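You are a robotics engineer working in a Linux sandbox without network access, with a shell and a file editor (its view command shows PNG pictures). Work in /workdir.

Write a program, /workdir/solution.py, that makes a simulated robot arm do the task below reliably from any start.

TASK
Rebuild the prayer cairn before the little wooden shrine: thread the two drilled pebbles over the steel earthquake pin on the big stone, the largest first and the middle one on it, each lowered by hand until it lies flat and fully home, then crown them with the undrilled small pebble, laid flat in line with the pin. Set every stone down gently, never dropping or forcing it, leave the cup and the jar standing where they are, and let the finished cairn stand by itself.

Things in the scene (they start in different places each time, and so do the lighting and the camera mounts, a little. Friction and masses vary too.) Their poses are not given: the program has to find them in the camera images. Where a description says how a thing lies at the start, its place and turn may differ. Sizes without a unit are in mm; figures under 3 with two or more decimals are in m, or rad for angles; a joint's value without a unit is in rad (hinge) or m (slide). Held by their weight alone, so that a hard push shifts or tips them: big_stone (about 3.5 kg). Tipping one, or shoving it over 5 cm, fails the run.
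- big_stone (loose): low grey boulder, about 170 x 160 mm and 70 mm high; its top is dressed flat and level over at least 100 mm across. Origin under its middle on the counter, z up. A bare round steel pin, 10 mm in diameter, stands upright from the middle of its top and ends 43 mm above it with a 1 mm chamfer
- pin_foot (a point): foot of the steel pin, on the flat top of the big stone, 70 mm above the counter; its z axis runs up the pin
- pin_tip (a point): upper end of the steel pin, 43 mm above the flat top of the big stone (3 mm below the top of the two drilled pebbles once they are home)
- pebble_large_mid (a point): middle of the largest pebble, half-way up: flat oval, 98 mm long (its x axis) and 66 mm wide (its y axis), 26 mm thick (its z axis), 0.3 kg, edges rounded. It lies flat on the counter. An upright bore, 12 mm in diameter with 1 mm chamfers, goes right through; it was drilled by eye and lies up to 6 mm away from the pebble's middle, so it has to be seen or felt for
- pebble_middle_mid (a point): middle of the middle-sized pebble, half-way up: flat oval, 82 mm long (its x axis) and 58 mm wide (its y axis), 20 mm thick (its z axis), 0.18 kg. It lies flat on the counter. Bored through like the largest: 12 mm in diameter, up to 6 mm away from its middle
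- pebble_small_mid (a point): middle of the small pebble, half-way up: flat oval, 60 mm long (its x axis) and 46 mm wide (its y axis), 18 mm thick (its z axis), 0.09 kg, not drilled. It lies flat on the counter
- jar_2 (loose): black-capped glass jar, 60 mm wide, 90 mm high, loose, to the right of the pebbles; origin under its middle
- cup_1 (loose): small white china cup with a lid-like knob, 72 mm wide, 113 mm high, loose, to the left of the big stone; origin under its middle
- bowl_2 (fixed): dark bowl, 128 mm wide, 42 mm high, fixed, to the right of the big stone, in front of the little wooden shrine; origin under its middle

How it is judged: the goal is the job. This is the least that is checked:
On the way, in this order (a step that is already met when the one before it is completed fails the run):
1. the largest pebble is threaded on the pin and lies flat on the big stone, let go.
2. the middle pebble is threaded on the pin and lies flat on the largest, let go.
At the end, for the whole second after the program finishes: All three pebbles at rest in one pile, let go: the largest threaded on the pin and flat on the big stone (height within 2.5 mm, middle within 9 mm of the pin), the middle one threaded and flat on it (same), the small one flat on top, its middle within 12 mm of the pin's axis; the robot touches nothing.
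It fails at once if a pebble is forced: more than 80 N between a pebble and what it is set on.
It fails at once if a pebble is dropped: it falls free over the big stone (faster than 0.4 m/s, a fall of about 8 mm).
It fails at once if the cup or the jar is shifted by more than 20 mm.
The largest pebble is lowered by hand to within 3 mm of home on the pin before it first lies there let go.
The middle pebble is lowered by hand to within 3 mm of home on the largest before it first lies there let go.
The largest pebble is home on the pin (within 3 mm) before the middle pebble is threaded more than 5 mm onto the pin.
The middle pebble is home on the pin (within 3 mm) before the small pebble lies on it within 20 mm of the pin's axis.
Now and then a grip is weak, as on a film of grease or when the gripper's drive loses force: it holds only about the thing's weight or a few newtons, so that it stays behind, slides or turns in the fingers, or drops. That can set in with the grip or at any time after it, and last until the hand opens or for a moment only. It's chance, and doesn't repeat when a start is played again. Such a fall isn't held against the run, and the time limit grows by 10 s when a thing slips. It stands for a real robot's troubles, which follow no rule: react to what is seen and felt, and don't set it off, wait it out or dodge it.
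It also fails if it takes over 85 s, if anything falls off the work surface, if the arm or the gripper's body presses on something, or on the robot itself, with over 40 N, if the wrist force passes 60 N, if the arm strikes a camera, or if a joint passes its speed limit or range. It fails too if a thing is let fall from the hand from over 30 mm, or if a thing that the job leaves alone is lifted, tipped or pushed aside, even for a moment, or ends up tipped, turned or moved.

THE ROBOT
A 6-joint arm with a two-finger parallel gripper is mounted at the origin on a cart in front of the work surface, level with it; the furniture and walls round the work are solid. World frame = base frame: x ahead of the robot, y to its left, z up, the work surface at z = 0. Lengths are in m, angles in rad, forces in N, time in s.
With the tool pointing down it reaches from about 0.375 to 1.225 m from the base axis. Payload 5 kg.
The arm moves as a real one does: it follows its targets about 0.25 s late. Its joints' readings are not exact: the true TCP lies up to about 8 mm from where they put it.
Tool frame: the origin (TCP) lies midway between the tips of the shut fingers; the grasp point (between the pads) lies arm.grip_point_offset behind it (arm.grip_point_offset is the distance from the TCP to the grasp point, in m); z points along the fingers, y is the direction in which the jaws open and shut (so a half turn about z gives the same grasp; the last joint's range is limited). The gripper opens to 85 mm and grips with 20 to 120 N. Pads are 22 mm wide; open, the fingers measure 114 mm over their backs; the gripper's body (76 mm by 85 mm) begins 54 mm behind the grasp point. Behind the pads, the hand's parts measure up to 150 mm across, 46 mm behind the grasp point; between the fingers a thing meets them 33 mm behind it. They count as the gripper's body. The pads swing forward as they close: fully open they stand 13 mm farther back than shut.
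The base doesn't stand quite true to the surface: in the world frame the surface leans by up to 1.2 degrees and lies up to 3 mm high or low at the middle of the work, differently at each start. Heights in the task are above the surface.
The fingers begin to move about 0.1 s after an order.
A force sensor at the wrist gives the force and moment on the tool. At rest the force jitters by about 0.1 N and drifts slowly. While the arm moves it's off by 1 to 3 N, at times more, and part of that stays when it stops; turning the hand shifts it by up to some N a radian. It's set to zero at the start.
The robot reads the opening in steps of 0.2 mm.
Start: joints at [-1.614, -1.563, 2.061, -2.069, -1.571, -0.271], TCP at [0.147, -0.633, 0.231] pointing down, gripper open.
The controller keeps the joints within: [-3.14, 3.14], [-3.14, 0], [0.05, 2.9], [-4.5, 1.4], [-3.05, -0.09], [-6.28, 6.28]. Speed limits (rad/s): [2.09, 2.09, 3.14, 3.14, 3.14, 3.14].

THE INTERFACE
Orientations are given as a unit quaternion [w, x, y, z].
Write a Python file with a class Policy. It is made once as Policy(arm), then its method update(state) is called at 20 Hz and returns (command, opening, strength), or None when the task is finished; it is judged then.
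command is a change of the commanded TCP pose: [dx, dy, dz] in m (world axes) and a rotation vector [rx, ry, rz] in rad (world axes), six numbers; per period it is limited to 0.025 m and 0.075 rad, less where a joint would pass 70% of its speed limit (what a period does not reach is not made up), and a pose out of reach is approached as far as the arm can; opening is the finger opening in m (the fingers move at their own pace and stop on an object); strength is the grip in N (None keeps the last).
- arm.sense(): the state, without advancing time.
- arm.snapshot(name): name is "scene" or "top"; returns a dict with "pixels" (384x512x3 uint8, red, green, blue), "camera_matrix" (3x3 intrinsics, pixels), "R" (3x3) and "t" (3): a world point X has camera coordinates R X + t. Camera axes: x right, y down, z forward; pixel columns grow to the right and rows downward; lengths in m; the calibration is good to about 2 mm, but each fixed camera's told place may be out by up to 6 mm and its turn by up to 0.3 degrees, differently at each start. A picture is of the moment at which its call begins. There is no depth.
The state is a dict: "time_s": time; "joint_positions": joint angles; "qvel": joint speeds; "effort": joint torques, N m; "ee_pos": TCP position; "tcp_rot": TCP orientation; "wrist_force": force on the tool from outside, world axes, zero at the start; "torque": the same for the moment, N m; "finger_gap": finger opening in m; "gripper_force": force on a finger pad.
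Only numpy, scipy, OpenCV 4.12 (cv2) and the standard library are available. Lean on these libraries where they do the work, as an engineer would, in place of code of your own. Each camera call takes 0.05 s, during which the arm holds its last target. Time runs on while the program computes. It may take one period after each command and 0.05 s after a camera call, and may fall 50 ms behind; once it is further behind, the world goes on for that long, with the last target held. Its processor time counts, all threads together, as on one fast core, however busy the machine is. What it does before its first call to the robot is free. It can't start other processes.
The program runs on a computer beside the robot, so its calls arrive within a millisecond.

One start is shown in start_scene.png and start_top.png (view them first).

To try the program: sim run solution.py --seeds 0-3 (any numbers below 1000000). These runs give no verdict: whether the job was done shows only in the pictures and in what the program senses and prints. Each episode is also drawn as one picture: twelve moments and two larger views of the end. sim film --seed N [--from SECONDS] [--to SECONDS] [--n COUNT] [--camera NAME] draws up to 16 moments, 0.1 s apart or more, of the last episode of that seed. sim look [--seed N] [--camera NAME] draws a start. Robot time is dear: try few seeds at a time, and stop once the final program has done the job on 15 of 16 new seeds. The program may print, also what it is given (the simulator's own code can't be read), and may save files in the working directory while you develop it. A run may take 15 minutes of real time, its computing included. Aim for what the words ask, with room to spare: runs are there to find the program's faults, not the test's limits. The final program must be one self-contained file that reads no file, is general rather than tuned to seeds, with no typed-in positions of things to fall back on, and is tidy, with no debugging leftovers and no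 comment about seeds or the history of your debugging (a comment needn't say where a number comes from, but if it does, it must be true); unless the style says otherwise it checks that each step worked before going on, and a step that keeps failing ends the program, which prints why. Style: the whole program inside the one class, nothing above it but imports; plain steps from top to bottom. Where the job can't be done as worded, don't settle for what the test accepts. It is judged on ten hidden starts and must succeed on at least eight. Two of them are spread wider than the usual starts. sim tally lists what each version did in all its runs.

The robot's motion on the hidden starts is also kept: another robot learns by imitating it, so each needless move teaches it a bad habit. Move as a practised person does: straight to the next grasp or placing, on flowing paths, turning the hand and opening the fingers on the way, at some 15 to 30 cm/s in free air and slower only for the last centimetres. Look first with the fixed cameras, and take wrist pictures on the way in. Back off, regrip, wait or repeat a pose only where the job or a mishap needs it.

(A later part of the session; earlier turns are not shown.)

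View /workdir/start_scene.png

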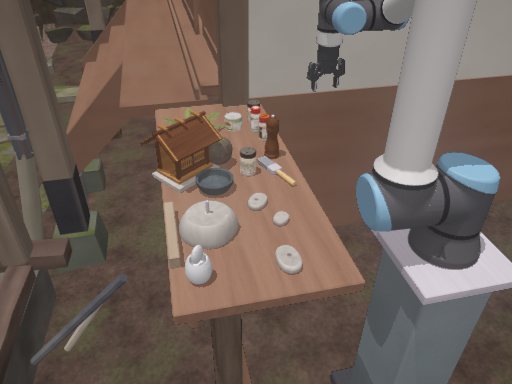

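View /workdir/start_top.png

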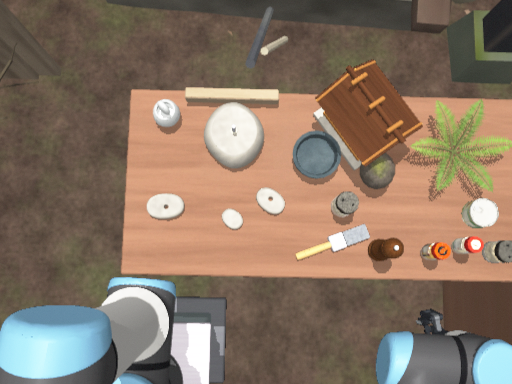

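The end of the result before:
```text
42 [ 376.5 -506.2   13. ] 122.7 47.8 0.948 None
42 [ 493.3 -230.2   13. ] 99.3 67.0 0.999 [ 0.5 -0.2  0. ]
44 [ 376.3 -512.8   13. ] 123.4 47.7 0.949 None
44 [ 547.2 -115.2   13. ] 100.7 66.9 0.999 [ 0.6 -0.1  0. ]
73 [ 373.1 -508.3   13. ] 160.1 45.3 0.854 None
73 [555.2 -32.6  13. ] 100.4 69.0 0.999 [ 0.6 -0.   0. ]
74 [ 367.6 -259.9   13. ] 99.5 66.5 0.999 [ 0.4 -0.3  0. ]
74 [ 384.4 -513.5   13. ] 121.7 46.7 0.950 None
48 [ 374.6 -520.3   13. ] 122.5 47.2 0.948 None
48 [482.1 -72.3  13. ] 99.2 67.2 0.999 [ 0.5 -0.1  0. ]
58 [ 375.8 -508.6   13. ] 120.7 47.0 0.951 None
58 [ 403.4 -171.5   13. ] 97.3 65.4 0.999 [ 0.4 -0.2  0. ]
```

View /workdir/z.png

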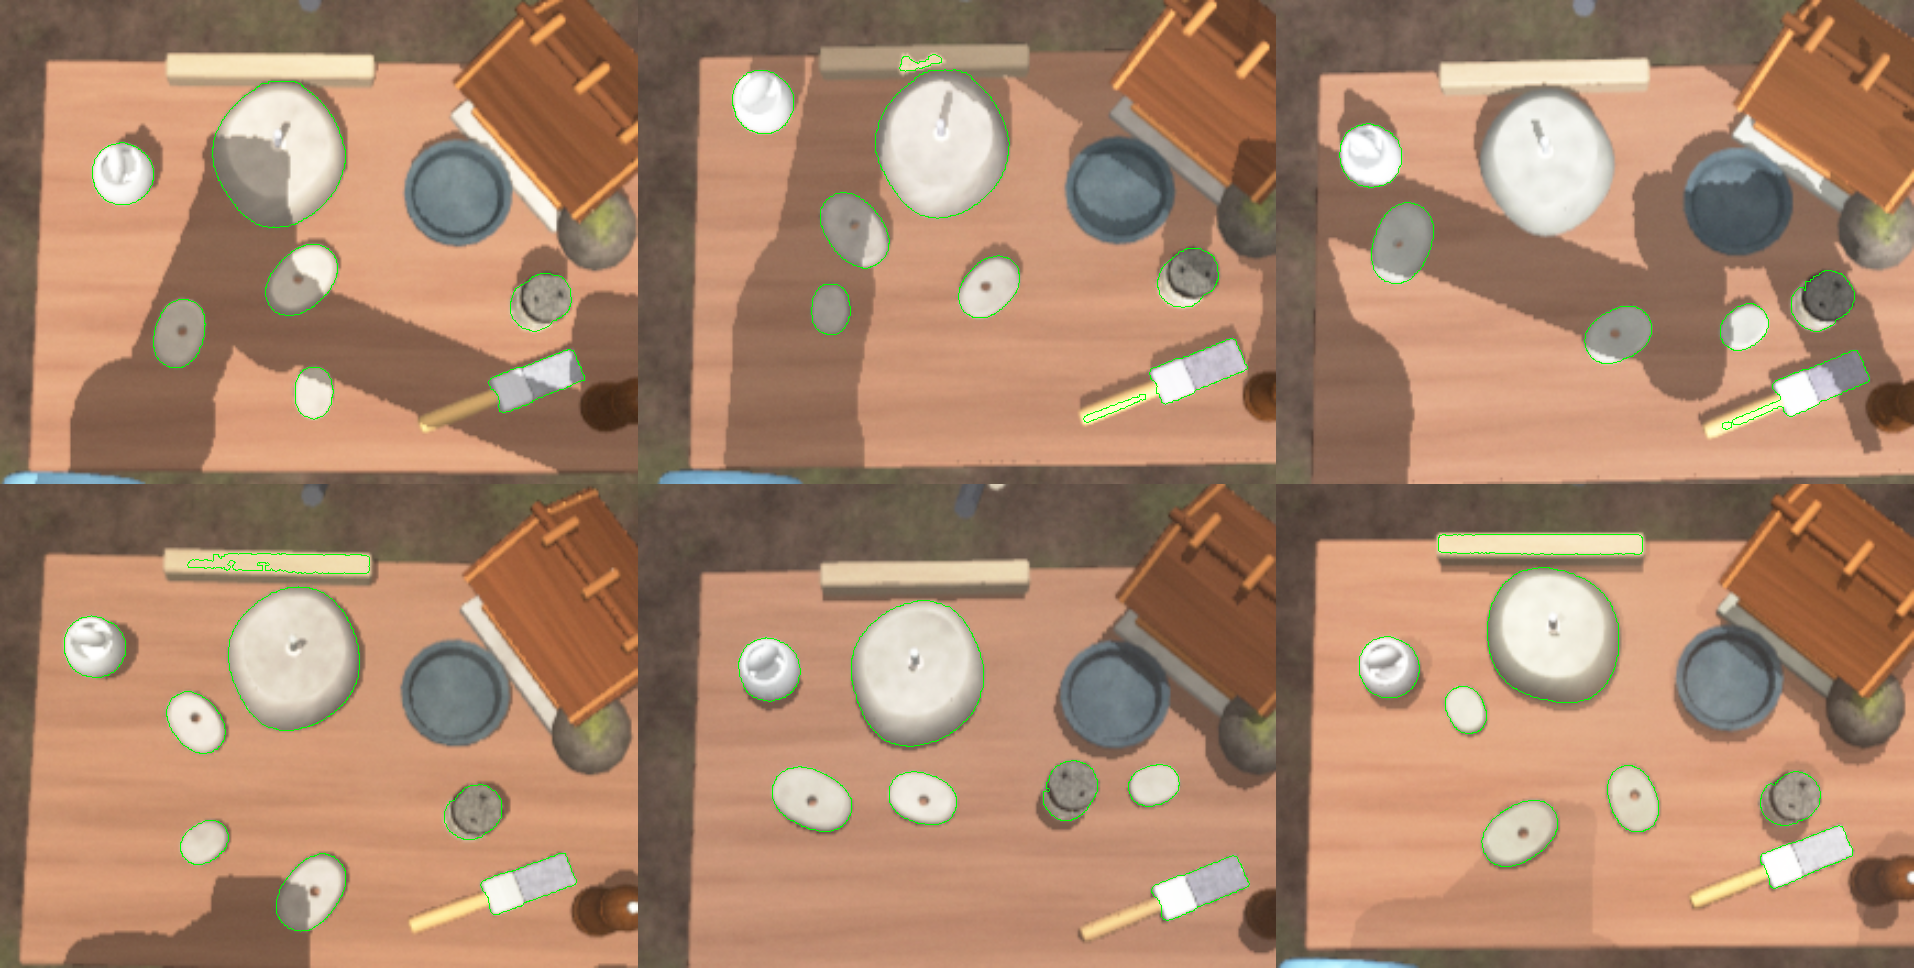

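```bash
cd /workdir && cat -n solution.py
```

```bash
cd /workdir && cat v10.py off.py ed.py; ls d | head -150 | tr '\n' ' '
```

```text
     1	from collections import deque
     2	from itertools import chain, cycle
     3	from types import SimpleNamespace
     4	
     5	import cv2
     6	import numpy as np
     7	from scipy.optimize import least_squares
     8	from scipy.spatial.transform import Rotation
     9	
    10	
    11	class Policy:
    12	    """Rebuilds the cairn: finds the stones, then picks, aligns and lowers each in turn.
    13	
    14	    Things are located in the cameras' frame. The blue cap on the wrist, seen by both
    15	    cameras, gives the local offset between that frame and the arm's readings.
    16	    The steps are generators that yield one command per period.
    17	    """
    18	
    19	    class Mishap(Exception):
    20	        """A step went wrong and may be tried again."""
    21	
    22	    class GiveUp(Exception):
    23	        """The job cannot go on."""
    24	
    25	    DT = 0.05
    26	    UP = np.array([0.0, 0.0, 1.0])
    27	    PEBBLES = (  # name, length, width, thickness, drilled
    28	        ("largest", 0.098, 0.066, 0.026, True),
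    29	        ("middle", 0.082, 0.058, 0.020, True),
    30	        ("small", 0.060, 0.046, 0.018, False),
    31	    )
    32	    STONE_HEIGHT = 0.070
    33	    PIN_LENGTH = 0.043
    34	    CAP_RINGS = (  # outline of the wrist cap: radius, height over the TCP, slant
    35	        (0.0318, 0.3420, 0.0),
    36	        (0.0436, 0.3387, 0.0064),
    37	        (0.0463, 0.3182, 0.0197),
    38	    )
    39	    CAP_CENTRE = (0.0017, 0.0022, 0.0)  # off the tool's axis: along the arm's reach, and to its left
    40	    TRAVEL_HEIGHT = 0.15
    41	    TIP_CLEARANCE = 0.0045  # finger tips over the counter, once shut on a pebble
    42	    JAW_ROOM = 0.011  # opening beyond a pebble's width: little, to keep the knuckles off the jar and the cup
    43	    FAST, SLOW, FEEL = 0.26, 0.025, 0.007  # m/s
    44	    GRIP = 50.0
    45	
    46	    def __init__(self, arm):
    47	        self.arm = arm
    48	        self.state = arm.sense()
    49	        self.target = np.array(self.state["ee_pos"])
    50	        self.target_rot = Rotation.from_quat(self.state["tcp_rot"], scalar_first=True)
    51	        self.start_yaw = self.yaw_of(self.state)
    52	        # Recent aims (x, y, z, yaw). Their mean is commanded, which blends the moves.
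    53	        self.aims = deque([np.r_[self.target, self.start_yaw]] * 6, maxlen=6)
    54	        self.opening = 0.085
    55	        self.held_gap = None
    56	        self.offset = np.zeros(3)  # the TCP as the cameras see it, less its reading
    57	        self.height_error = None  # counter height as felt, less its height as seen
    58	        self.sag = 0.0007  # how much sooner than foreseen a held pebble touches down
    59	        self.scene_shift = np.zeros(3)  # brings the scene camera into agreement with the top one
    60	        self.plane = self.pin_tip = self.side_error = self.facing = None  # from the survey
    61	        self.force_zero = self.contact_height = self.contact_force = None  # from guarded moves
    62	        self.steps = self.build_cairn()
    63	
    64	    def update(self, state):
    65	        self.state = state
    66	        try:
    67	            return next(self.steps, None)
    68	        except self.GiveUp as reason:
    69	            print(f"Stopped: {reason}")
    70	            return None
    71	
    72	    # ------------------------------------------------------------------ the job
    73	
    74	    def build_cairn(self):
    75	        """Places the pebbles, largest first, with up to four tries each."""
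    76	        for pebble in self.survey():
    77	            whereabouts = "loose"
    78	            for _ in range(4):
    79	                try:
    80	                    if whereabouts == "loose":
    81	                        yield from self.pick(pebble)
    82	                        yield from self.carry(pebble)
    83	                        if pebble.drilled:
    84	                            yield from self.thread(pebble)
    85	                    else:
    86	                        yield from self.regrip_in_place(pebble)
    87	                    yield from self.set_down(pebble)
    88	                    yield from self.let_go(pebble)
    89	                    break
    90	                except self.Mishap as mishap:
    91	                    print(f"The {pebble.name} pebble: {mishap}.")
    92	                    whereabouts = yield from self.recover(pebble, whereabouts)
    93	            else:
    94	                raise self.GiveUp(f"the {pebble.name} pebble could not be placed")
    95	        yield from self.move(self.aim[:3] + 0.05 * self.UP, 0.2)
    96	        yield from self.settle(0.004)
    97	        if not self.seen_home(pebble):
    98	            raise self.GiveUp("the small pebble is not to be seen on top of the cairn")
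    99	        print("The cairn is built.")
   100	
   101	    def survey(self):
   102	        """Finds the pebbles, the pin and the counter's plane."""
   103	        top, scene = self.picture("top"), self.picture("scene")
   104	        mask, outlines = self.stone_outlines(top)
   105	        tip_height = self.STONE_HEIGHT + self.PIN_LENGTH
   106	        tip_top = self.find_pin(top, np.r_[self.find_big_stone(top, mask), tip_height], 9)
   107	        tip_scene = self.find_pin(scene, self.cast(top, tip_top, tip_height), 10)
   108	        disagreement = self.cast(scene, tip_scene, tip_height) - self.cast(top, tip_top, tip_height)
   109	
   110	        pebbles, sightings = [], [(tip_top, tip_scene, tip_height)]
   111	        for name, length, width, thickness, drilled in self.PEBBLES:
   112	            pebble = SimpleNamespace(name=name, length=length, width=width, thickness=thickness, drilled=drilled)
   113	            if not self.find_pebble(pebble, top, outlines, 0.0):
   114	                raise self.GiveUp(f"the {name} pebble is not to be seen")
   115	            pebble.doubted = False
   116	            pebbles.append(pebble)
   117	            pixel, contrast = self.fit_outline(scene, pebble, pebble.mid + disagreement, pebble.yaw, 5)
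   118	            if contrast > 0.55:
   119	                sightings.append((self.project(top, pebble.mid), pixel, thickness / 2))
   120	
   121	        # Move the scene camera so that it agrees with the top one on average.
   122	        self.scene_shift = np.mean([self.cast(scene, b, h) - self.cast(top, a, h) for a, b, h in sightings], axis=0)
   123	        scene.t = scene.t + scene.R @ self.scene_shift
   124	        feet = np.array([self.triangulate(top, a, scene, b) - h * self.UP for a, b, h in sightings])
   125	        level = 0.04 * np.eye(2, 3)  # a mild preference for no slope
   126	        self.plane = np.linalg.lstsq(np.r_[feet * [1, 1, 0] + self.UP, level], np.r_[feet[:, 2], 0, 0], rcond=None)[0]
   127	        self.pin_tip = self.triangulate(top, tip_top, scene, tip_scene)
   128	        self.side_error = self.cast(scene, tip_scene, self.pin_tip[2]) - self.pin_tip  # what disagreement remains
   129	        self.facing = np.arctan2(*(self.eye(scene) - self.pin_tip)[1::-1])
   130	        seat = self.pin_tip - self.PIN_LENGTH * self.UP
   131	        for pebble in pebbles:
   132	            self.find_pebble(pebble, top, outlines, self.counter(pebble.mid))
   133	            pebble.seat, seat = seat, seat + pebble.thickness * self.UP
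   134	        return pebbles
   135	
   136	    def pick(self, pebble):
   137	        """Comes in over the pebble, straddles its width and grips it."""
   138	        yaw = self.nearest_yaw(pebble.yaw)
   139	        pebble.bore, pebble.yaw = self.heading(yaw - pebble.yaw).apply(pebble.bore), yaw
   140	        pebble.hold = None
   141	        floor = pebble.mid[2] - pebble.thickness / 2
   142	        xy = (pebble.mid - self.offset)[:2]
   143	        if np.linalg.norm(xy - self.aim[:2]) > 0.02:
   144	            yield from self.travel(xy, yaw)
   145	        self.opening = pebble.width + self.JAW_ROOM
   146	        yield from self.move([*xy, max(0.10, floor + 0.05)], 0.2, yaw)
   147	        yield from self.sight_hand()
   148	
   149	        xy = (pebble.mid - self.offset)[:2]
   150	        touching = floor - self.offset[2] + (self.height_error or 0.0) - self.setback(self.opening)
   151	        yield from self.move([*xy, touching + pebble.thickness + 0.025], 0.18)
   152	        yield from self.move([*xy, touching + pebble.thickness + 0.005], 0.1)
   153	        self.tare()
   154	        if self.height_error is None:  # the pictures leave the height too unsure: feel for the counter once
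   155	            blocked = yield from self.descend(touching + 0.009, 0.05)
   156	            if blocked or not (yield from self.descend(touching - 0.013, 0.0045, 2.0)):
   157	                raise self.Mishap("the fingers did not come down on the counter beside it")
   158	            self.height_error = self.contact_height - touching
   159	            touching = self.contact_height
   160	        height = touching + self.setback(self.opening) - self.setback(pebble.width) + self.TIP_CLEARANCE
   161	        if self.aim[2] < height:
   162	            yield from self.move([*xy, height], 0.08)
   163	        elif (yield from self.descend(height, 0.05)):
   164	            raise self.Mishap("the fingers met something on the way down")
   165	        grasp_pose = self.aim
   166	        yield from self.grip(pebble)
   167	
   168	        # The jaws centre the pebble across the hand; along the pads it stays where it lay.
   169	        # "hold" leads from the TCP to the pebble's underside at its bore, in axes that turn with the hand.
   170	        grasped = grasp_pose[:3] + self.offset
   171	        along = self.heading(-yaw).apply(pebble.mid - grasped)[0]
   172	        pebble.hold = pebble.bore + [along, 0, floor - grasped[2] - self.sag]
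   173	        pebble.foreseen_height = pebble.hold[2]
   174	        pebble.grasp_pose = grasp_pose
   175	
   176	    def grip(self, pebble):
   177	        """Shuts the fingers gently, rising a little as the pads swing forward so as not to press the pebble down."""
   178	        yield from self.settle(0.002)
   179	        for opening in [*(pebble.width + np.array([0.005, 0.002, 0.0, -0.001, -0.002, -0.003])), 0.0, 0.0, 0.0]:
   180	            self.opening = opening
   181	            yield from self.step(self.aim + [0, 0, 0.0002, 0])
   182	        if abs(self.state["finger_gap"] - pebble.width + 0.002) > 0.005:
   183	            raise self.Mishap("the fingers did not shut on its width")
   184	        self.held_gap = self.state["finger_gap"]
   185	
   186	    def carry(self, pebble):
   187	        """Brings the pebble over the pin, end-on to the scene camera, and lines it up by sight."""
   188	        yaw = self.nearest_yaw(self.facing)
   189	        goal = self.pin_tip if pebble.drilled else pebble.seat
   190	        yield from self.travel(self.pose_for(pebble, goal, yaw)[:2], yaw)
   191	        yield from self.move(self.pose_for(pebble, goal + 0.022 * self.UP), 0.04)
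   192	        yield from self.settle(0.012)
   193	        pebble.view = yield from self.sight_hand()
   194	        self.sight_pebble(pebble)
   195	        yield from self.move(self.pose_for(pebble, goal + 0.005 * self.UP), 0.05)
   196	        self.tare()
   197	
   198	    def thread(self, pebble):
   199	        """Feels the bore onto the pin and slides the pebble most of the way down."""
   200	        probes = cycle([(0, 0), (0, 0.0035), (0, -0.0035), (0.0035, 0), (-0.0035, 0)])
   201	        for _ in range(8):
   202	            entered = self.pose_for(pebble, self.pin_tip)[2] - 0.008
   203	            if not (yield from self.descend(entered, self.FEEL, 7.0, comply=True)):
   204	                break
   205	            # Even a flat contact pulls the hand towards the base; what is left over comes from a chamfer.
   206	            outward = self.heading(self.state["joint_positions"][0]).apply([1.0, 0.0, 0.0])
   207	            slope = (self.contact_force / self.contact_force[2] + 0.3 * outward)[:2]
   208	            if np.linalg.norm(slope) > 0.25:
   209	                yield from self.move(self.aim[:3] + np.r_[0.0018 * slope / np.linalg.norm(slope), 0.0005], 0.03)
   210	            else:
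   211	                # Resting on the tip gives the pebble's true height, and with it the depth in the picture.
   212	                pebble.hold[2] = self.pin_tip[2] - self.offset[2] - self.contact_height
   213	                self.sight_pebble(pebble)
   214	                yield from self.move(self.aim[:3] + 0.002 * self.UP, 0.03)
   215	                yield from self.move(self.pose_for(pebble, self.pin_tip) + np.r_[next(probes), 0.002], 0.03)
   216	            yield from self.hold(0.2)
   217	        else:
   218	            raise self.Mishap("its bore did not find the pin")
   219	        yield from self.descend(self.pose_for(pebble, pebble.seat)[2] + 0.008, self.SLOW, 7.0, comply=True)
   220	
   221	    def set_down(self, pebble):
   222	        """Lowers the pebble until it is borne, and checks that it is at its proper height."""
   223	        home = self.pose_for(pebble, pebble.seat)[2]
   224	        borne = yield from self.descend(home - 0.006, self.FEEL, 7.0, comply=True)
   225	        if borne and abs(self.contact_height - home) < 0.003:
   226	            error = self.contact_height - home + pebble.foreseen_height - pebble.hold[2]
   227	            self.sag += 0.5 * np.clip(error, -0.003, 0.003)
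   228	            return
   229	        if borne and self.contact_height > home:
   230	            if self.contact_height < home + 0.010:  # slid or canted in the fingers: a light grip lets it settle
   231	                self.opening = self.held_gap + 0.0013
   232	            yield from self.descend(home - 0.002, 0.005, 18.0, comply=True)
   233	            yield from self.hold(0.2)
   234	        if not self.seen_home(pebble):
   235	            raise self.Mishap("it did not come home")
   236	
   237	    def let_go(self, pebble):
   238	        self.held_gap = None
   239	        self.opening = pebble.width + self.JAW_ROOM
   240	        yield from self.hold(0.2)
   241	
   242	    # ------------------------------------------------------------------ mishaps
   243	
   244	    def recover(self, pebble, whereabouts):
   245	        """Frees the hand and finds the pebble again: "in place" if it slid down the pin, else "loose"."""
   246	        self.halt([*self.target[:2], max(self.target[2], self.tcp[2])])
   247	        self.held_gap = None
   248	        lifted = pebble.hold is not None
   249	        left_behind = lifted and np.linalg.norm(self.tcp - pebble.grasp_pose[:3]) < 0.06
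   250	        if lifted and (yield from self.still_holding()):
   251	            yield from self.put_back(pebble)
   252	            left_behind = True
   253	        self.opening = pebble.width + self.JAW_ROOM
   254	        yield from self.hold(0.3)
< truncated lines 255-444 >
...np.pi, count, endpoint=False)
   445	        return centre + radius * np.c_[np.cos(angles), np.sin(angles), 0 * angles]
   446	
   447	    def centroid(self, points):
   448	        moments = cv2.moments(cv2.convexHull(points.astype(np.float32)))
   449	        return np.array([moments["m10"], moments["m01"]]) / moments["m00"]
   450	
   451	    def patch(self, image, centre, radius, zoom):
   452	        crop = cv2.getRectSubPix(image, (2 * radius + 1,) * 2, tuple(map(float, centre)))
   453	        return cv2.resize(crop.astype(np.float32), None, fx=zoom, fy=zoom)
   454	
   455	    def stencil(self, view, points, centre, radius, zoom):
   456	        """The points' convex outline as a mask that matches a patch."""
   457	        mask = np.zeros(((2 * radius + 1) * zoom,) * 2, np.uint8)
   458	        corners = (self.project(view, np.vstack(points)) - centre + radius + 0.5) * zoom - 0.5
   459	        cv2.fillConvexPoly(mask, cv2.convexHull((16 * corners).astype(np.int32)), 1, shift=4)
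   460	        return mask > 0
   461	
   462	    def match(self, image, template, mask, zoom, faint):
   463	        """Correlation of an enlarged image with a template, blurred as the camera would.
   464	
   465	        Places whose contrast is no more than faint are marked down, so that noise cannot win.
   466	        """
   467	        template = cv2.blur(cv2.blur(template.astype(np.float32), (zoom, zoom)), (zoom, zoom))
   468	        weights = (mask / mask.sum()).astype(np.float32)
   469	        template = weights * (template - template[mask].mean()) / template[mask].std()
   470	        image = image - image.mean()
   471	        covariance, mean, square = (
   472	            cv2.matchTemplate(a, b, cv2.TM_CCORR) for a, b in ((image, template), (image, weights), (image**2, weights))
   473	        )
   474	        return covariance / np.sqrt(square - mean**2 + faint**2)
   475	
   476	    def peak(self, scores, zoom):
   477	        """The best match's shift from the middle, in camera pixels, and its score."""
   478	        _, score, _, place = cv2.minMaxLoc(scores)
   479	        return (np.array(place) - (len(scores) - 1) / 2) / zoom, score
   480	
   481	    # ------------------------------------------------------------------ seeing
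   482	
   483	    def redness(self, colour):
   484	        return (colour[..., 0] - colour[..., 2]) / (colour.mean(axis=-1) + 1)
   485	
   486	    def stone_outlines(self, view):
   487	        """Mask (three times enlarged) and outlines of what is grey against the reddish counter."""
   488	        colour = view.pixels.astype(np.float32)
   489	        grey, redness = colour.mean(axis=2), self.redness(colour)
   490	        wood = np.median(redness[(redness > 0.35) & (grey > 110)])
   491	        redness, grey = (cv2.resize(image, None, fx=3, fy=3) for image in (redness, grey))
   492	        mask = ((redness < 0.58 * wood) & (grey > 55)).astype(np.uint8)
   493	        mask = cv2.morphologyEx(mask, cv2.MORPH_OPEN, cv2.getStructuringElement(cv2.MORPH_ELLIPSE, (9, 9)))
   494	        contours = cv2.findContours(mask, cv2.RETR_LIST, cv2.CHAIN_APPROX_NONE)[0]
   495	        return mask, [(c[:, 0] - 1) / 3 for c in contours if 80 < len(c) < 600]
   496	
   497	    def oval(self, view, outline, height):
   498	        """The ellipse that an outline makes on a level plane; fill is 1 for a true ellipse."""
   499	        m = cv2.moments((1000 * self.cast(view, outline, height)[:, :2]).astype(np.float32))
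   500	        spreads, axes = np.linalg.eigh(np.array([[m["mu20"], m["mu11"]], [m["mu11"], m["mu02"]]]) / m["m00"])
   501	        width, length = 4 * np.sqrt(spreads)
   502	        return SimpleNamespace(
   503	            mid=np.array([m["m10"] / m["m00"] / 1000, m["m01"] / m["m00"] / 1000, height]),
   504	            length=length / 1000,
   505	            width=width / 1000,
   506	            yaw=np.arctan2(axes[1, 1], axes[0, 1]),
   507	            fill=m["m00"] / (np.pi * length * width / 4),
   508	        )
   509	
   510	    def find_pebble(self, pebble, top, outlines, floor):
   511	        """Sets the pebble's middle, direction and bore offset from the top view. False if not found."""
   512	        found = []
   513	        for outline in outlines:
   514	            oval = self.oval(top, outline, floor + pebble.thickness / 2)
   515	            misfit = np.hypot(oval.length - pebble.length, oval.width - pebble.width)
   516	            if misfit > 0.006 or oval.fill < 0.985 or not 0.3 < np.linalg.norm(oval.mid) < 1.0:
   517	                continue
   518	            if np.median(self.patch(top.pixels[..., 2], outline.mean(axis=0), 6, 1)) < 150:
   519	                continue  # too dark: the jar's cap has much the same outline
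   520	            oval.bore = np.zeros(3)
   521	            if pebble.drilled:
   522	                mouth = self.find_bore(top, oval.mid + pebble.thickness / 2 * self.UP)
   523	                if mouth is None:
   524	                    continue
   525	                oval.bore = self.heading(-oval.yaw).apply(mouth - oval.mid) * [1, 1, 0]
   526	            found.append((misfit, oval))
   527	        if found:
   528	            oval = min(found, key=lambda candidate: candidate[0])[1]
   529	            pebble.mid, pebble.yaw, pebble.bore = oval.mid, oval.yaw, oval.bore
   530	        return bool(found)
   531	
   532	    def find_big_stone(self, top, mask):
   533	        """The middle of the widest pale grey thing within reach."""
   534	        smooth = cv2.medianBlur(top.pixels, 15).astype(np.float32)
   535	        pale = mask[1::3, 1::3] & (smooth[..., 2] > 110) & (self.redness(smooth) > -0.1)
   536	        inset = cv2.distanceTransform(pale, cv2.DIST_L2, 5)
   537	        rows, columns = np.nonzero(inset > 15)
   538	        places = self.cast(top, np.c_[columns, rows], self.STONE_HEIGHT / 2)
   539	        ahead = (places[:, 0] > 0.35) & (np.linalg.norm(places, axis=1) < 1.0)
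   540	        if not ahead.any():
   541	            raise self.GiveUp("the big stone is not to be seen")
   542	        return places[np.argmax(inset[rows, columns] * ahead), :2]
   543	
   544	    def find_pin(self, view, tip, reach):
   545	        """The pixel of the pin's tip, near a guess: bluish steel, with a bright end and a bright collar."""
   546	        foot = tip - self.PIN_LENGTH * self.UP
   547	        centre = np.round(self.project(view, (tip + foot) / 2))
   548	
   549	        def draw(*circles):
   550	            return self.stencil(view, [self.circle(*c) for c in circles], centre, 11, 5)
   551	
   552	        steel, end = draw((foot, 0.0047), (tip, 0.0047)), draw((tip, 0.0047))
   553	        bright, shaft = end | (draw((foot, 0.008)) & ~steel), steel & ~end
   554	        mask = draw((foot, 0.009), (tip - 0.009 * self.UP, 0.009)) | draw((foot, 0.003), (tip, 0.003))
   555	        red, green, blue = cv2.split(self.patch(view.pixels, centre, 11 + reach, 5))
   556	        by_hue = self.match((2 * blue - red - green) / (green + 1), steel, mask, 5, 0.01)
   557	        # The light decides whether the shaft is darker or brighter than the stone.
   558	        by_light = [self.match(green, bright + shade * shaft, mask, 5, 4) for shade in (-4, -2, -1, -0.4, 0.2, 0.8)]
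   559	        shift, score = self.peak(np.max(by_light, axis=0) + 0.5 * by_hue, 5)
   560	        if score < 0.6:
   561	            raise self.GiveUp("the pin is not to be seen")
   562	        return self.project(view, tip) + shift
   563	
   564	    def find_bore(self, top, guess):
   565	        """The mouth of the bore, near a guess and at its height, or None."""
   566	        centre = np.round(self.project(top, guess))
   567	        spot, surround = (self.stencil(top, [self.circle(guess, r)], centre, 5, 5) for r in (0.0058, 0.012))
   568	        blue = self.patch(top.pixels[..., 2], centre, 9, 5)
   569	        shift, score = self.peak(self.match(blue, ~spot, surround, 5, 4), 5)
   570	        return self.cast(top, self.project(top, guess) + shift, guess[2]) if score > 0.7 else None
   571	
   572	    def fit_outline(self, view, pebble, mid, yaw, reach, held=False):
   573	        """Slides the pebble's outline onto the picture's edges: the pixel of its middle, and their contrast."""
   574	        # The pebble is a superellipsoid: nearly elliptical in plan, flat above and below.
   575	        around, upward = np.meshgrid(np.linspace(0, 2 * np.pi, 48), np.linspace(-1.3, 1.3, 15))
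   576	        x, y = (np.sign(c) * abs(c) ** 0.9 * np.cos(upward) ** 0.38 for c in (np.cos(around), np.sin(around)))
   577	        z = np.sign(upward) * abs(np.sin(upward)) ** 0.38
   578	        surface = np.c_[x.ravel(), y.ravel(), z.ravel()] * [pebble.length, pebble.width, pebble.thickness] / 2
   579	        surface = self.project(view, mid + self.heading(yaw).apply(surface))
   580	        normals = self.circle(0, 1, 64)[:, :2]
   581	        if held:  # the fingers hide both sides
   582	            normals = normals[abs(normals[:, 1]) > 0.45]
   583	        outline = surface[np.argmax(surface @ normals.T, axis=0)]
   584	
   585	        steps = np.arange(-reach, reach + 0.1, 0.2)
   586	        shifts = np.stack(np.meshgrid(steps, steps), axis=-1).reshape(-1, 1, 2)
   587	        colour = view.pixels.astype(np.float32)
   588	        body, inside, outside = (
   589	            cv2.remap(colour, (outline + side * normals + shifts).astype(np.float32), None, cv2.INTER_LINEAR)
   590	            for side in (-1.1, -0.7, 0.7)
   591	        )
   592	        # An edge counts by its change of light and of hue, and only with the pebble's colour within it.
   593	        change = inside - outside
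   594	        contrast = np.tanh(np.hypot(change.mean(axis=2) / 80, (change[..., 0] - change[..., 2]) / 35))
   595	        centre = self.project(view, mid)
   596	        middle = self.patch(view.pixels, centre, 4, 1)
   597	        hue, shaded = np.median(self.redness(middle)), min(np.percentile(middle.mean(axis=2), 25), 115)
   598	        same_hue = np.clip(2 - abs(self.redness(body) - hue) / 0.1, 0, 1)
   599	        pale = np.clip((body.mean(axis=2) / shaded - 0.58) / 0.2, 0, 1)
   600	        scores = (contrast * same_hue * pale).mean(axis=1) * (abs(hue) < 0.25)
   601	        best = np.argmax(scores / (1 + (shifts**2).sum(axis=(1, 2)) / 50))  # the nearer of two like fits
   602	        return centre + shifts[best, 0], scores[best]
   603	
   604	    def find_cap(self, view):
   605	        """The pixel of a point on the tool's axis inside the wrist cap, and that point by the readings."""
   606	        tcp, swing = np.asarray(view.state["ee_pos"]), view.state["joint_positions"][0]
   607	        axis = -Rotation.from_quat(view.state["tcp_rot"], scalar_first=True).apply(self.UP)
   608	        unit = self.circle(0, 1)
   609	        outward = unit @ [np.cos(swing), np.sin(swing), 0]
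   610	        centre = tcp + self.heading(swing).apply(self.CAP_CENTRE)
   611	        rings = [centre + r * unit + np.outer(h - slant * outward, axis) for r, h, slant in self.CAP_RINGS]
   612	        model = self.project(view, np.vstack(rings)).astype(np.float32)
   613	        expected, area = self.centroid(model), cv2.contourArea(cv2.convexHull(model))
   614	        red, _, blue = cv2.split(self.patch(view.pixels, np.round(expected), 45, 3))
   615	        best_shift, best_misfit = None, 0.13
   616	        for dimmest, penalty in ((90, 0.0), (175, 0.04)):  # the second parts the cap from the bluish bowl
   617	            mask = ((blue - red > 0.08 * blue + 14) & (blue > dimmest)).astype(np.uint8)
   618	            for contour in cv2.findContours(mask, cv2.RETR_EXTERNAL, cv2.CHAIN_APPROX_SIMPLE)[0]:
   619	                misfit = abs(cv2.contourArea(cv2.convexHull(contour)) / 9 / area - 1) + penalty
   620	                if misfit < best_misfit:
   621	                    shift = (self.centroid(contour) - 1) / 3 - 45 + np.round(expected) - expected
   622	                    if np.linalg.norm(shift) < 16:
   623	                        best_shift, best_misfit = shift, misfit
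   624	        point = tcp + self.CAP_RINGS[1][1] * axis
   625	        return None if best_shift is None else self.project(view, point) + best_shift, point
   626	
   627	    def sight_hand(self):
   628	        """Updates the offset between cameras and readings as the hand moves on. Returns the scene view."""
   629	        for _ in range(3):
   630	            top = self.picture("top")
   631	            top_pixel, top_point = self.find_cap(top)
   632	            yield from self.step(self.aim)
   633	            scene = self.picture("scene")
   634	            scene_pixel, scene_point = self.find_cap(scene)
   635	            if top_pixel is not None and scene_pixel is not None:
   636	                self.offset = self.triangulate(top, top_pixel, scene, scene_pixel, scene_point - top_point) - top_point
   637	                break
   638	        if not self.offset.any():
   639	            raise self.GiveUp("the cameras do not show the wrist")
   640	        return scene
   641	
   642	    def sight_pebble(self, pebble):
   643	        """Corrects where the pebble lies in the hand from its view over the pin, taking its height as known."""
   644	        scene = pebble.view
   645	        yaw = self.yaw_of(scene.state)
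   646	        guess = scene.state["ee_pos"] + self.offset + self.heading(yaw).apply(pebble.hold - pebble.bore)
   647	        guess += pebble.thickness / 2 * self.UP + self.side_error
   648	        pixel, contrast = self.fit_outline(scene, pebble, guess, yaw, 4, held=True)
   649	        correction = self.cast(scene, pixel, guess[2]) - guess
   650	        if contrast > 0.15 and np.linalg.norm(correction) < 0.007:
   651	            pebble.hold += self.heading(-yaw).apply(correction)
   652	        elif not pebble.doubted:  # if a fresh grip looks wrong too, the picture is at fault and touch must do
   653	            pebble.doubted = True
   654	            raise self.Mishap("it has moved in the fingers")
   655	
   656	    def seen_near(self, pebble, mid, yaw, tolerance, held=False):
   657	        """The pebble's middle, if the scene camera shows it lying flat near a place; else None."""
   658	        scene = self.picture("scene")
   659	        pixel, contrast = self.fit_outline(scene, pebble, mid + self.side_error, yaw, 5, held)
   660	        seen = self.cast(scene, pixel, mid[2]) - self.side_error
   661	        return seen if contrast > (0.2 if held else 0.45) and np.linalg.norm(seen - mid) < tolerance else None
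   662	
   663	    def seen_home(self, pebble):
   664	        """Whether the scene camera shows the pebble in its place on the cairn."""
   665	        mid = pebble.seat + pebble.thickness / 2 * self.UP - self.heading(self.aim[3]).apply(pebble.bore)
   666	        return self.seen_near(pebble, mid, self.aim[3], 0.005 if pebble.drilled else 0.008, held=True) is not None
```

```text
from off import *
import glob,pickle
ims=[]
for f in sorted(glob.glob('d/g*')):
    d=pickle.load(open(f,'rb')); a=Arm([(0,n,d['state'],d[n]) for n in('top','scene')]); p=Policy(a); t=time.time()
    fo=p.fit_outline; R=[]; pk=p.peak; fp=p.find_pin; S=[]; im=[]
    def g(*x,**k): r=fo(*x,**k); R.append(round(float(r[1]),2)); return r
    def h(*x): r=pk(*x); S.append(r); return r
    def k(v,tip,reach):
        r=fp(v,tip,reach); c=np.round(r+[0,4]); i=cv2.resize(cv2.getRectSubPix(v.pixels,(19,23),c)[...,::-1],None,fx=8,fy=8,interpolation=0)
        for z in (0,.043):
            for q in p.project(v,p.circle(tip-z*p.UP,.005,10))+r-p.project(v,tip): cv2.circle(i,tuple(map(int,(q-c+[9.5,11.5])*8)),1,(0,0,255),-1)
        im.append(i); return r
    p.fit_outline=g; p.peak=h; p.find_pin=k
    try: pb=p.survey()
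    except Exception as e: print(f,'FAIL',e,S); continue
    ims.append(np.vstack(im))
    print(f[2:6],p.scene_shift[:2]*1e3,p.plane[:2]*1e3,p.pin_tip*1e3,'%.1f'%((p.pin_tip[2]-p.counter(p.pin_tip))*1e3),R,*['%s %.2f'%x for x in S[:2]],'%.2f'%min(x[1] for x in S[2:]),*[x.bore[:2]*1e3 for x in pb[:2]],'%.2f'%(time.time()-t))
ims+=[ims[0]*0]*(-len(ims)%12)
ims=ims[:48]; cv2.imwrite('z.png',np.vstack([np.hstack(ims[i:i+12]) for i in range(0,len(ims),12)]))
import sys,cv2,numpy as np,time
from types import SimpleNamespace as NS
from scipy.spatial.transform import Rotation
from ld import load
from solution import Policy
np.set_printoptions(precision=1,suppress=True,linewidth=200)
class Arm:
    def __init__(s,P): s.P=P; s.st=P[0][2]; s.c={n:c for _,n,_,c in P[:2]}
    def sense(s): return s.st
    def snapshot(s,n): return s.c[n]
def start(s):
    L,P=load(f'd/{s}.pkl'); a=Arm(P); p=Policy(a); return L,P,a,p,p.survey()
def yaw(st): return np.arctan2(*Rotation.from_quat(st['tcp_rot'],scalar_first=True).as_matrix()[1::-1,0])
def draw(p,v,pb,mid,yw,px,txt):
    from v8s import shape
    X=p.project(v,mid+p.heading(yw).apply(shape((pb.length,pb.width,pb.thickness),2.22,5.3))); X+=px-p.project(v,mid)
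    c=np.round(px); im=cv2.resize(cv2.getRectSubPix(v.pixels,(47,47),c)[...,::-1],None,fx=6,fy=6,interpolation=0)
    for q in cv2.convexHull((((X-c)+23.5)*6).astype(np.int32))[:,0]: cv2.circle(im,tuple(map(int,q)),1,(0,255,0),-1)
    cv2.putText(im,txt,(3,15),0,.5,(0,0,255),2); return im
def sheet(ims):
    ims+=[ims[0]*0]*(-len(ims)%7)
    cv2.imwrite('z.png',np.vstack([np.hstack(ims[i:i+7]) for i in range(0,len(ims),7)]))
class Ed:
    def __init__(s,f): s.f=f; s.s=open(f).read()
    def cut(s,a,b,new):
        i=s.s.index(a); j=s.s.index(b,i) if b else len(s.s); s.s=s.s[:i]+new+s.s[j:]; s.w()
    def rep(s,a,b):
        assert a in s.s,a
        s.s=s.s.replace(a,b); s.w()
    def w(s): open(s.f,'w').write(s.s)
e1.pkl g08_1811.pkl g09_1813.pkl g0_879.pkl g10_1814.pkl g11_1810.pkl g12_1851.pkl g13_1845.pkl g14_1848.pkl g15_1842.pkl g16_1874.pkl g17_1877.pkl g18_1880.pkl g19_1883.pkl g1_880.pkl g20_1907.pkl g21_1910.pkl g22_1913.pkl g23_1921.pkl g24_1942.pkl g25_1939.pkl g26_1945.pkl g27_1953.pkl g28_1974.pkl g29_1971.pkl g2_882.pkl g30_1977.pkl g31_1990.pkl g39_3335.pkl g3_883.pkl g40_3338.pkl g41_3336.pkl g42_3340.pkl g43_3374.pkl g44_3371.pkl g45_3368.pkl g46_3377.pkl g47_3400.pkl g48_3403.pkl g49_3404.pkl g4_921.pkl g50_3409.pkl g51_3432.pkl g52_3438.pkl g53_3435.pkl g54_3446.pkl g55_3464.pkl g56_3467.pkl g57_3470.pkl g58_3484.pkl g59_3497.pkl g59_3500.pkl g5_918.pkl g61_3503.pkl g62_3516.pkl g63_3529.pkl g64_3532.pkl g65_3535.pkl g66_3548.pkl g67_3556.pkl g68_3564.pkl g69_3567.pkl g6_915.pkl g70_3585.pkl g71_3588.pkl g72_3596.pkl g73_3599.pkl g74_3617.pkl g75_3620.pkl g76_3633.pkl g77_3636.pkl g78_3649.pkl g7_924.pkl gs10.pkl gs100.pkl gs105.pkl gs106.pkl gs11.pkl gs8.pkl gs9.pkl s0.pkl s1.pkl s10.pkl s100.pkl s105.pkl s106.pkl s11.pkl s12.pkl s13.pkl s14.pkl s15.pkl s16.pkl s17.pkl s18.pkl s19.pkl s2.pkl s20.pkl s21.pkl s22.pkl s23.pkl s3.pkl s4.pkl s5.pkl s6.pkl s7.pkl s8.pkl s9.pkl
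```

```bash
cd /workdir && sed -n 255,445p solution.py
```

```bash
cd /workdir && cat > v14.py <<'E'
from off import *
import glob,pickle
rows=[];ims=[]
for f in sorted(glob.glob('d/g[0-9]*')):
    d=pickle.load(open(f,'rb')); a=Arm([(0,n,d['state'],d[n]) for n in('top','scene')]); p=Policy(a)
    top=p.picture('top'); mask,outs=p.stone_outlines(top)
    for name,L,W,T,dr in p.PEBBLES:
        c=[]
        for o in outs:
            ov=p.oval(top,o,T/2); mis=np.hypot(ov.length-L,ov.width-W)
            if mis>0.008 or ov.fill<.98 or not .3<np.linalg.norm(ov.mid)<1: continue
            m=o.mean(0); pa=p.patch(top.pixels,m,6,1)
            ring=(m+1.25*(o-m)).astype(np.float32)[None]
            ins=(m+.6*(o-m)).astype(np.float32)[None]
            out=cv2.remap(top.pixels,ring,None,cv2.INTER_LINEAR)[0].astype(float)
            inn=cv2.remap(top.pixels,ins,None,cv2.INTER_LINEAR)[0].astype(float)
            c.append((mis,name,f[2:6],ov.fill,np.median(pa[...,2]),np.median(inn[:,1]/out[:,1]),np.median(p.redness(pa)),np.median(inn[:,0]/out[:,0]),m))
        c.sort(key=lambda x:x[0])
        for i,x in enumerate(c):
            rows.append((i,)+x)
            if i>0 or x[4]<165:
                im=cv2.resize(cv2.getRectSubPix(top.pixels,(47,47),tuple(np.round(x[-1])))[...,::-1],None,fx=4,fy=4,interpolation=0)
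                cv2.putText(im,f'{x[2]} {name[:3]} {i}',(3,15),0,.5,(0,0,255),2); ims.append(im)
for r in rows:
    if r[0]>0 or r[5]<165: print(r[0],r[2],r[3],'%.1f %.3f %d %.2f %.2f %.2f'%(r[1]*1e3,*r[4:9]))
for n in('largest','middle','small'):
    A=np.array([(r[1]*1e3,)+r[4:9] for r in rows if r[0]==0 and r[2]==n]); np.set_printoptions(precision=3); print(n,len(A),A.min(0),A.max(0))
sheet(ims[:42])
E
python3 v14.py
```

```text

        over_pin = lifted and np.linalg.norm((self.aim[:3] - self.pin_tip)[:2]) < 0.02
        if over_pin and pebble.drilled:
            yield from self.hold(0.25)
            if whereabouts != "in place" and self.seen_home(pebble):
                return "in place"
        elif over_pin or left_behind:
            if over_pin:
                pebble.mid, pebble.yaw = pebble.seat + pebble.thickness / 2 * self.UP, self.aim[3]
            yield from self.move([*self.aim[:2], max(self.aim[2], pebble.mid[2] + 0.08)], 0.2)
            yield from self.settle(0.02)
            mid = self.seen_near(pebble, pebble.mid, pebble.yaw, 0.022, held=over_pin)
            if mid is not None:
                pebble.mid = mid
                return "loose"

        for spot in ((0.42, -0.42), (0.42, 0.22)):  # to either side, out of the top camera's way
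            for count, command in enumerate(chain(self.travel(np.array(spot), self.aim[3]), self.hold(0.5))):
                yield command
                if count % 8 == 7:
                    top = self.picture("top")
                    if self.find_pebble(pebble, top, self.stone_outlines(top)[1], self.counter(pebble.mid)):
                        return "loose"
        raise self.GiveUp(f"the {pebble.name} pebble is lost")

    def still_holding(self):
        """Whether the shutting fingers stop on something thicker than the pin."""
        gaps = [self.state["finger_gap"]]
        while gaps[-1] > 0.014:
            if len(gaps) > 3 and gaps[-4] - gaps[-1] < 0.001:
                return True
            yield from self.step(self.aim)
            gaps.append(self.state["finger_gap"])
        return False

    def put_back(self, pebble):
        """Returns a badly held pebble to where it was picked up."""
        self.opening = 0.0
        *xy, height, yaw = pebble.grasp_pose
        if np.linalg.norm(xy - self.aim[:2]) > 0.02:
            yield from self.move([*self.aim[:2], max(self.aim[2], self.pin_tip[2])], 0.05)
            yield from self.travel(np.array(xy), yaw)
        yield from self.move([*xy, min(self.aim[2], height + 0.03)], 0.15, yaw)
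        yield from self.settle(0.01)
        self.tare()
        yield from self.descend(height - 0.003, self.FEEL, 4.0)

    def regrip_in_place(self, pebble):
        """Takes hold of a pebble that has slid down the pin, so as to seat it by hand."""
        height = self.pose_for(pebble, pebble.seat)[2]
        self.tare()
        blocked = yield from self.descend(height + 0.008, self.SLOW)
        if blocked or (yield from self.descend(height, self.FEEL)):
            raise self.Mishap("the fingers met something on the way down")
        yield from self.grip(pebble)
        yield from self.move(self.aim[:3] + 0.003 * self.UP, 0.02)
        yield from self.settle(0.002)
        self.tare()

    # ------------------------------------------------------------------ motion

    @property
    def aim(self):
        return self.aims[-1]

    @property
    def tcp(self):
        return np.asarray(self.state["ee_pos"])

    def step(self, aim):
        """Commands one period's motion, and watches the grip."""
        if self.held_gap is not None and self.state["finger_gap"] < self.held_gap - 0.004:
            raise self.Mishap("it slipped from the fingers")
        self.aims.append(np.array(aim))
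        *position, yaw = np.mean(self.aims, axis=0)
        rot = Rotation.from_euler("xz", [np.pi, yaw])
        shift, turn = position - self.target, (rot * self.target_rot.inv()).as_rotvec()
        self.target, self.target_rot = np.array(position), rot
        yield np.r_[shift, turn], self.opening, self.GRIP

    def halt(self, position):
        """Drops the move under way and aims at a nearby position at once."""
        self.aims.extend([np.r_[position, np.mean(self.aims, axis=0)[3]]] * self.aims.maxlen)

    def hold(self, seconds):
        for _ in range(round(seconds / self.DT)):
            yield from self.step(self.aim)

    def settle(self, tolerance):
        """Lets the lagging arm come within a distance of its aim."""
        for _ in range(30):
            if np.linalg.norm(self.tcp - self.aim[:3]) < tolerance:
                return
            yield from self.step(self.aim)

    def move(self, position, speed, yaw=None):
        """Leads the aim along a straight line; the arm follows and blends into the next move."""
        start = self.aim
        end = np.r_[position, start[3] if yaw is None else yaw]
        seconds = max(np.linalg.norm((end - start)[:3]) / speed, abs(end[3] - start[3]) / 1.3)
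        for aim in np.linspace(start, end, int(np.ceil(seconds / self.DT)) + 1)[1:]:
            yield from self.step(aim)

    def travel(self, xy, yaw):
        """Rises clear of everything and crosses to a place, round the arm's base, turning on the way."""
        if self.aim[2] < self.TRAVEL_HEIGHT:
            yield from self.move([*self.aim[:2], self.TRAVEL_HEIGHT], 0.2)
        via = (self.aim[:2] + xy) / 2
        via *= max(1.0, 0.42 / np.linalg.norm(via))
        yield from self.move([*via, self.aim[2]], self.FAST, (self.aim[3] + yaw) / 2)
        yield from self.move([*xy, self.TRAVEL_HEIGHT], self.FAST, yaw)

    def tare(self):
        self.force_zero = np.array(self.state["wrist_force"])

    def descend(self, height, speed, limit=5.0, comply=False):
        """Goes straight down to a height. True if the force limit stopped it first. Complying yields sideways."""
        while self.aim[2] > height + 1e-6:
            force = self.state["wrist_force"] - self.force_zero
            weak_grip = self.opening == 0.0 and self.state["gripper_force"] < self.GRIP / 2
            if force[2] > (2.5 if weak_grip else limit):  # a weak grip gives way before the usual limit
                self.contact_height, self.contact_force = self.tcp[2], force
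                for recoil in (0.002, 0.0):  # the brief recoil offsets the arm's lag
                    self.halt([*self.target[:2], self.contact_height + recoil])
                    yield from self.step(self.aim)
                return True
            aim = self.aim.copy()
            aim[2] = max(height, aim[2] - speed * self.DT)
            if comply:
                give = np.r_[4e-5 * (force[:2] - np.clip(force[:2], -1.3, 1.3)), 0, 0]
                self.aims = deque((a + give for a in self.aims), self.aims.maxlen)
                aim += give
            yield from self.step(aim)
        return False

    def nearest_yaw(self, yaw):
        """The equivalent grasp direction that needs the least turn and spares the last joint."""
        turns = yaw + np.pi * np.arange(-4, 5)
        turns = turns[abs(turns - self.start_yaw) < 4.0]
        return turns[np.argmin(abs(turns - self.aim[3]))]

    def yaw_of(self, state):
        x_axis = Rotation.from_quat(state["tcp_rot"], scalar_first=True).as_matrix()[:, 0]
        return np.arctan2(x_axis[1], x_axis[0])

    def heading(self, yaw):
        return Rotation.from_rotvec(yaw * self.UP)

    def pose_for(self, pebble, point, yaw=None):
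        """The TCP reading at which the held pebble's underside, at its bore, is on a point."""
        return point - self.offset - self.heading(self.aim[3] if yaw is None else yaw).apply(pebble.hold)

    def setback(self, gap):
        """How far behind the TCP the finger tips stand at a given opening."""
        return 0.0572 - np.sqrt(0.0575**2 - (gap / 2 - 0.0055) ** 2)

    def counter(self, point):
        return self.plane @ [point[0], point[1], 1.0]

    # ------------------------------------------------------------------ camera geometry

    def picture(self, name):
        state = self.arm.sense()
        view = SimpleNamespace(**self.arm.snapshot(name), state=state)
        if name == "scene":
            view.t = view.t + view.R @ self.scene_shift
        return view

    def eye(self, view):
        return -view.R.T @ view.t

    def project(self, view, points):
        image = (points @ view.R.T + view.t) @ view.camera_matrix.T
        return image[..., :2] / image[..., 2:]

    def cast(self, view, pixels, height):
        """Where the pixels' rays meet a level plane."""
        rays = np.insert(np.asarray(pixels, float), 2, 1.0, axis=-1) @ np.linalg.inv(view.camera_matrix).T @ view.R
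        return self.eye(view) + rays * (height - self.eye(view)[2]) / rays[..., 2:]

    def triangulate(self, top, top_pixel, scene, scene_pixel, moved=0.0):
        """The point on the top camera's ray that best agrees with the scene camera, having moved in between."""

        def misfit(height):
            return self.project(scene, self.cast(top, top_pixel, height[0]) + moved) - scene_pixel

        return self.cast(top, top_pixel, least_squares(misfit, [0.1]).x[0])

    def circle(self, centre, radius, count=32):
        angles = np.linspace(0, 2 * np.pi, count, endpoint=False)
        return centre + radius * np.c_[np.cos(angles), np.sin(angles), 0 * angles]
```

```text
1 middle g08_ 5.8 0.998 145 0.96 0.12 0.75
1 middle g09_ 6.1 0.994 140 0.94 0.13 0.72
1 middle g0_8 4.6 0.994 142 0.88 0.11 0.69
1 middle g10_ 8.0 0.997 140 0.96 0.15 0.75
1 middle g11_ 6.5 0.997 142 0.94 0.10 0.71
1 middle g12_ 5.4 0.985 139 0.93 0.11 0.71
1 middle g13_ 6.5 0.992 118 0.94 0.22 0.73
1 middle g15_ 5.1 0.995 133 0.92 0.11 0.69
1 middle g16_ 3.0 0.998 132 0.94 0.15 0.76
1 middle g17_ 7.9 0.998 141 0.96 0.10 0.72
1 middle g18_ 7.3 0.997 154 0.92 0.14 0.73
1 middle g19_ 7.3 0.996 124 1.01 0.16 0.78
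1 middle g1_8 5.7 0.992 130 0.92 0.17 0.71
1 middle g21_ 3.2 0.997 135 1.35 0.14 1.05
1 middle g23_ 7.2 0.997 134 0.95 0.12 0.72
1 middle g24_ 4.7 0.994 138 0.89 0.14 0.70
1 middle g25_ 2.9 0.995 147 0.92 0.06 0.71
1 middle g26_ 3.5 0.996 136 0.92 0.08 0.69
1 middle g27_ 6.4 0.997 142 0.92 0.12 0.71
1 middle g29_ 3.8 0.987 145 0.94 0.06 0.71
1 middle g2_8 5.0 0.997 140 0.95 0.13 0.73
1 middle g30_ 7.9 0.994 139 0.92 0.20 0.74
1 middle g31_ 7.0 0.996 141 0.96 0.16 0.76
1 middle g3_8 6.5 0.992 145 0.90 0.10 0.70
1 middle g40_ 4.9 0.997 131 0.90 0.11 0.68
1 middle g41_ 3.7 0.998 133 0.92 0.09 0.70
0 largest g42_ 1.6 0.999 149 1.64 0.16 1.28
0 middle g42_ 1.2 0.999 142 1.63 0.17 1.27
1 middle g42_ 3.1 0.997 137 0.92 0.15 0.71
1 middle g43_ 5.7 0.997 137 0.94 0.16 0.75
0 largest g44_ 2.8 0.999 135 1.36 0.11 1.06
1 middle g44_ 3.8 0.998 128 0.87 0.11 0.67
0 small g44_ 1.0 0.999 139 1.39 0.11 1.07
1 middle g45_ 5.0 0.997 136 0.95 0.08 0.72
1 middle g50_ 3.8 0.997 136 0.95 0.09 0.74
1 middle g51_ 5.4 0.997 127 0.94 0.16 0.74
1 middle g52_ 7.0 0.981 149 0.97 0.16 0.78
1 middle g53_ 6.7 0.998 134 0.97 0.15 0.76
1 middle g54_ 4.6 0.997 131 0.96 0.16 0.74
1 middle g55_ 5.4 0.997 134 0.93 0.12 0.71
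1 middle g57_ 6.2 0.998 135 1.02 0.10 0.78
1 middle g58_ 6.7 0.996 139 0.95 0.16 0.74
1 middle g59_ 4.9 0.997 130 0.95 0.20 0.75
1 middle g61_ 4.6 0.998 123 0.92 0.15 0.72
1 middle g62_ 3.4 0.997 138 1.04 0.11 0.80
1 middle g66_ 7.1 0.997 134 0.95 0.15 0.74
1 middle g67_ 4.8 0.997 132 0.95 0.16 0.73
1 middle g69_ 6.6 0.998 143 0.92 0.13 0.71
1 middle g70_ 4.9 0.997 141 0.94 0.13 0.73
1 middle g72_ 3.3 0.997 129 0.86 0.12 0.67
0 largest g73_ 3.8 0.999 142 1.45 0.05 1.10
0 middle g73_ 2.2 0.999 139 1.42 0.05 1.07
1 middle g73_ 2.4 0.992 92 0.92 0.09 0.71
1 middle g75_ 5.0 0.998 140 0.95 0.13 0.73
1 middle g76_ 4.5 0.996 142 0.89 0.11 0.68
1 middle g77_ 3.6 0.985 128 0.88 0.09 0.69
1 middle g78_ 5.1 0.997 143 0.92 0.12 0.70
1 middle g7_9 3.7 0.998 128 0.89 0.11 0.68
largest 72 [  0.143   0.999 135.      1.28    0.004   0.94 ] [  3.821   0.999 252.      2.047   0.208   1.534]
middle 72 [  0.311   0.999 139.      1.312   0.008   1.013] [  3.239   0.999 249.      1.876   0.196   1.375]
small 72 [  0.133   0.998 139.      1.354   0.012   1.023] [  2.531   1.    250.      1.731   0.171   1.285]
```

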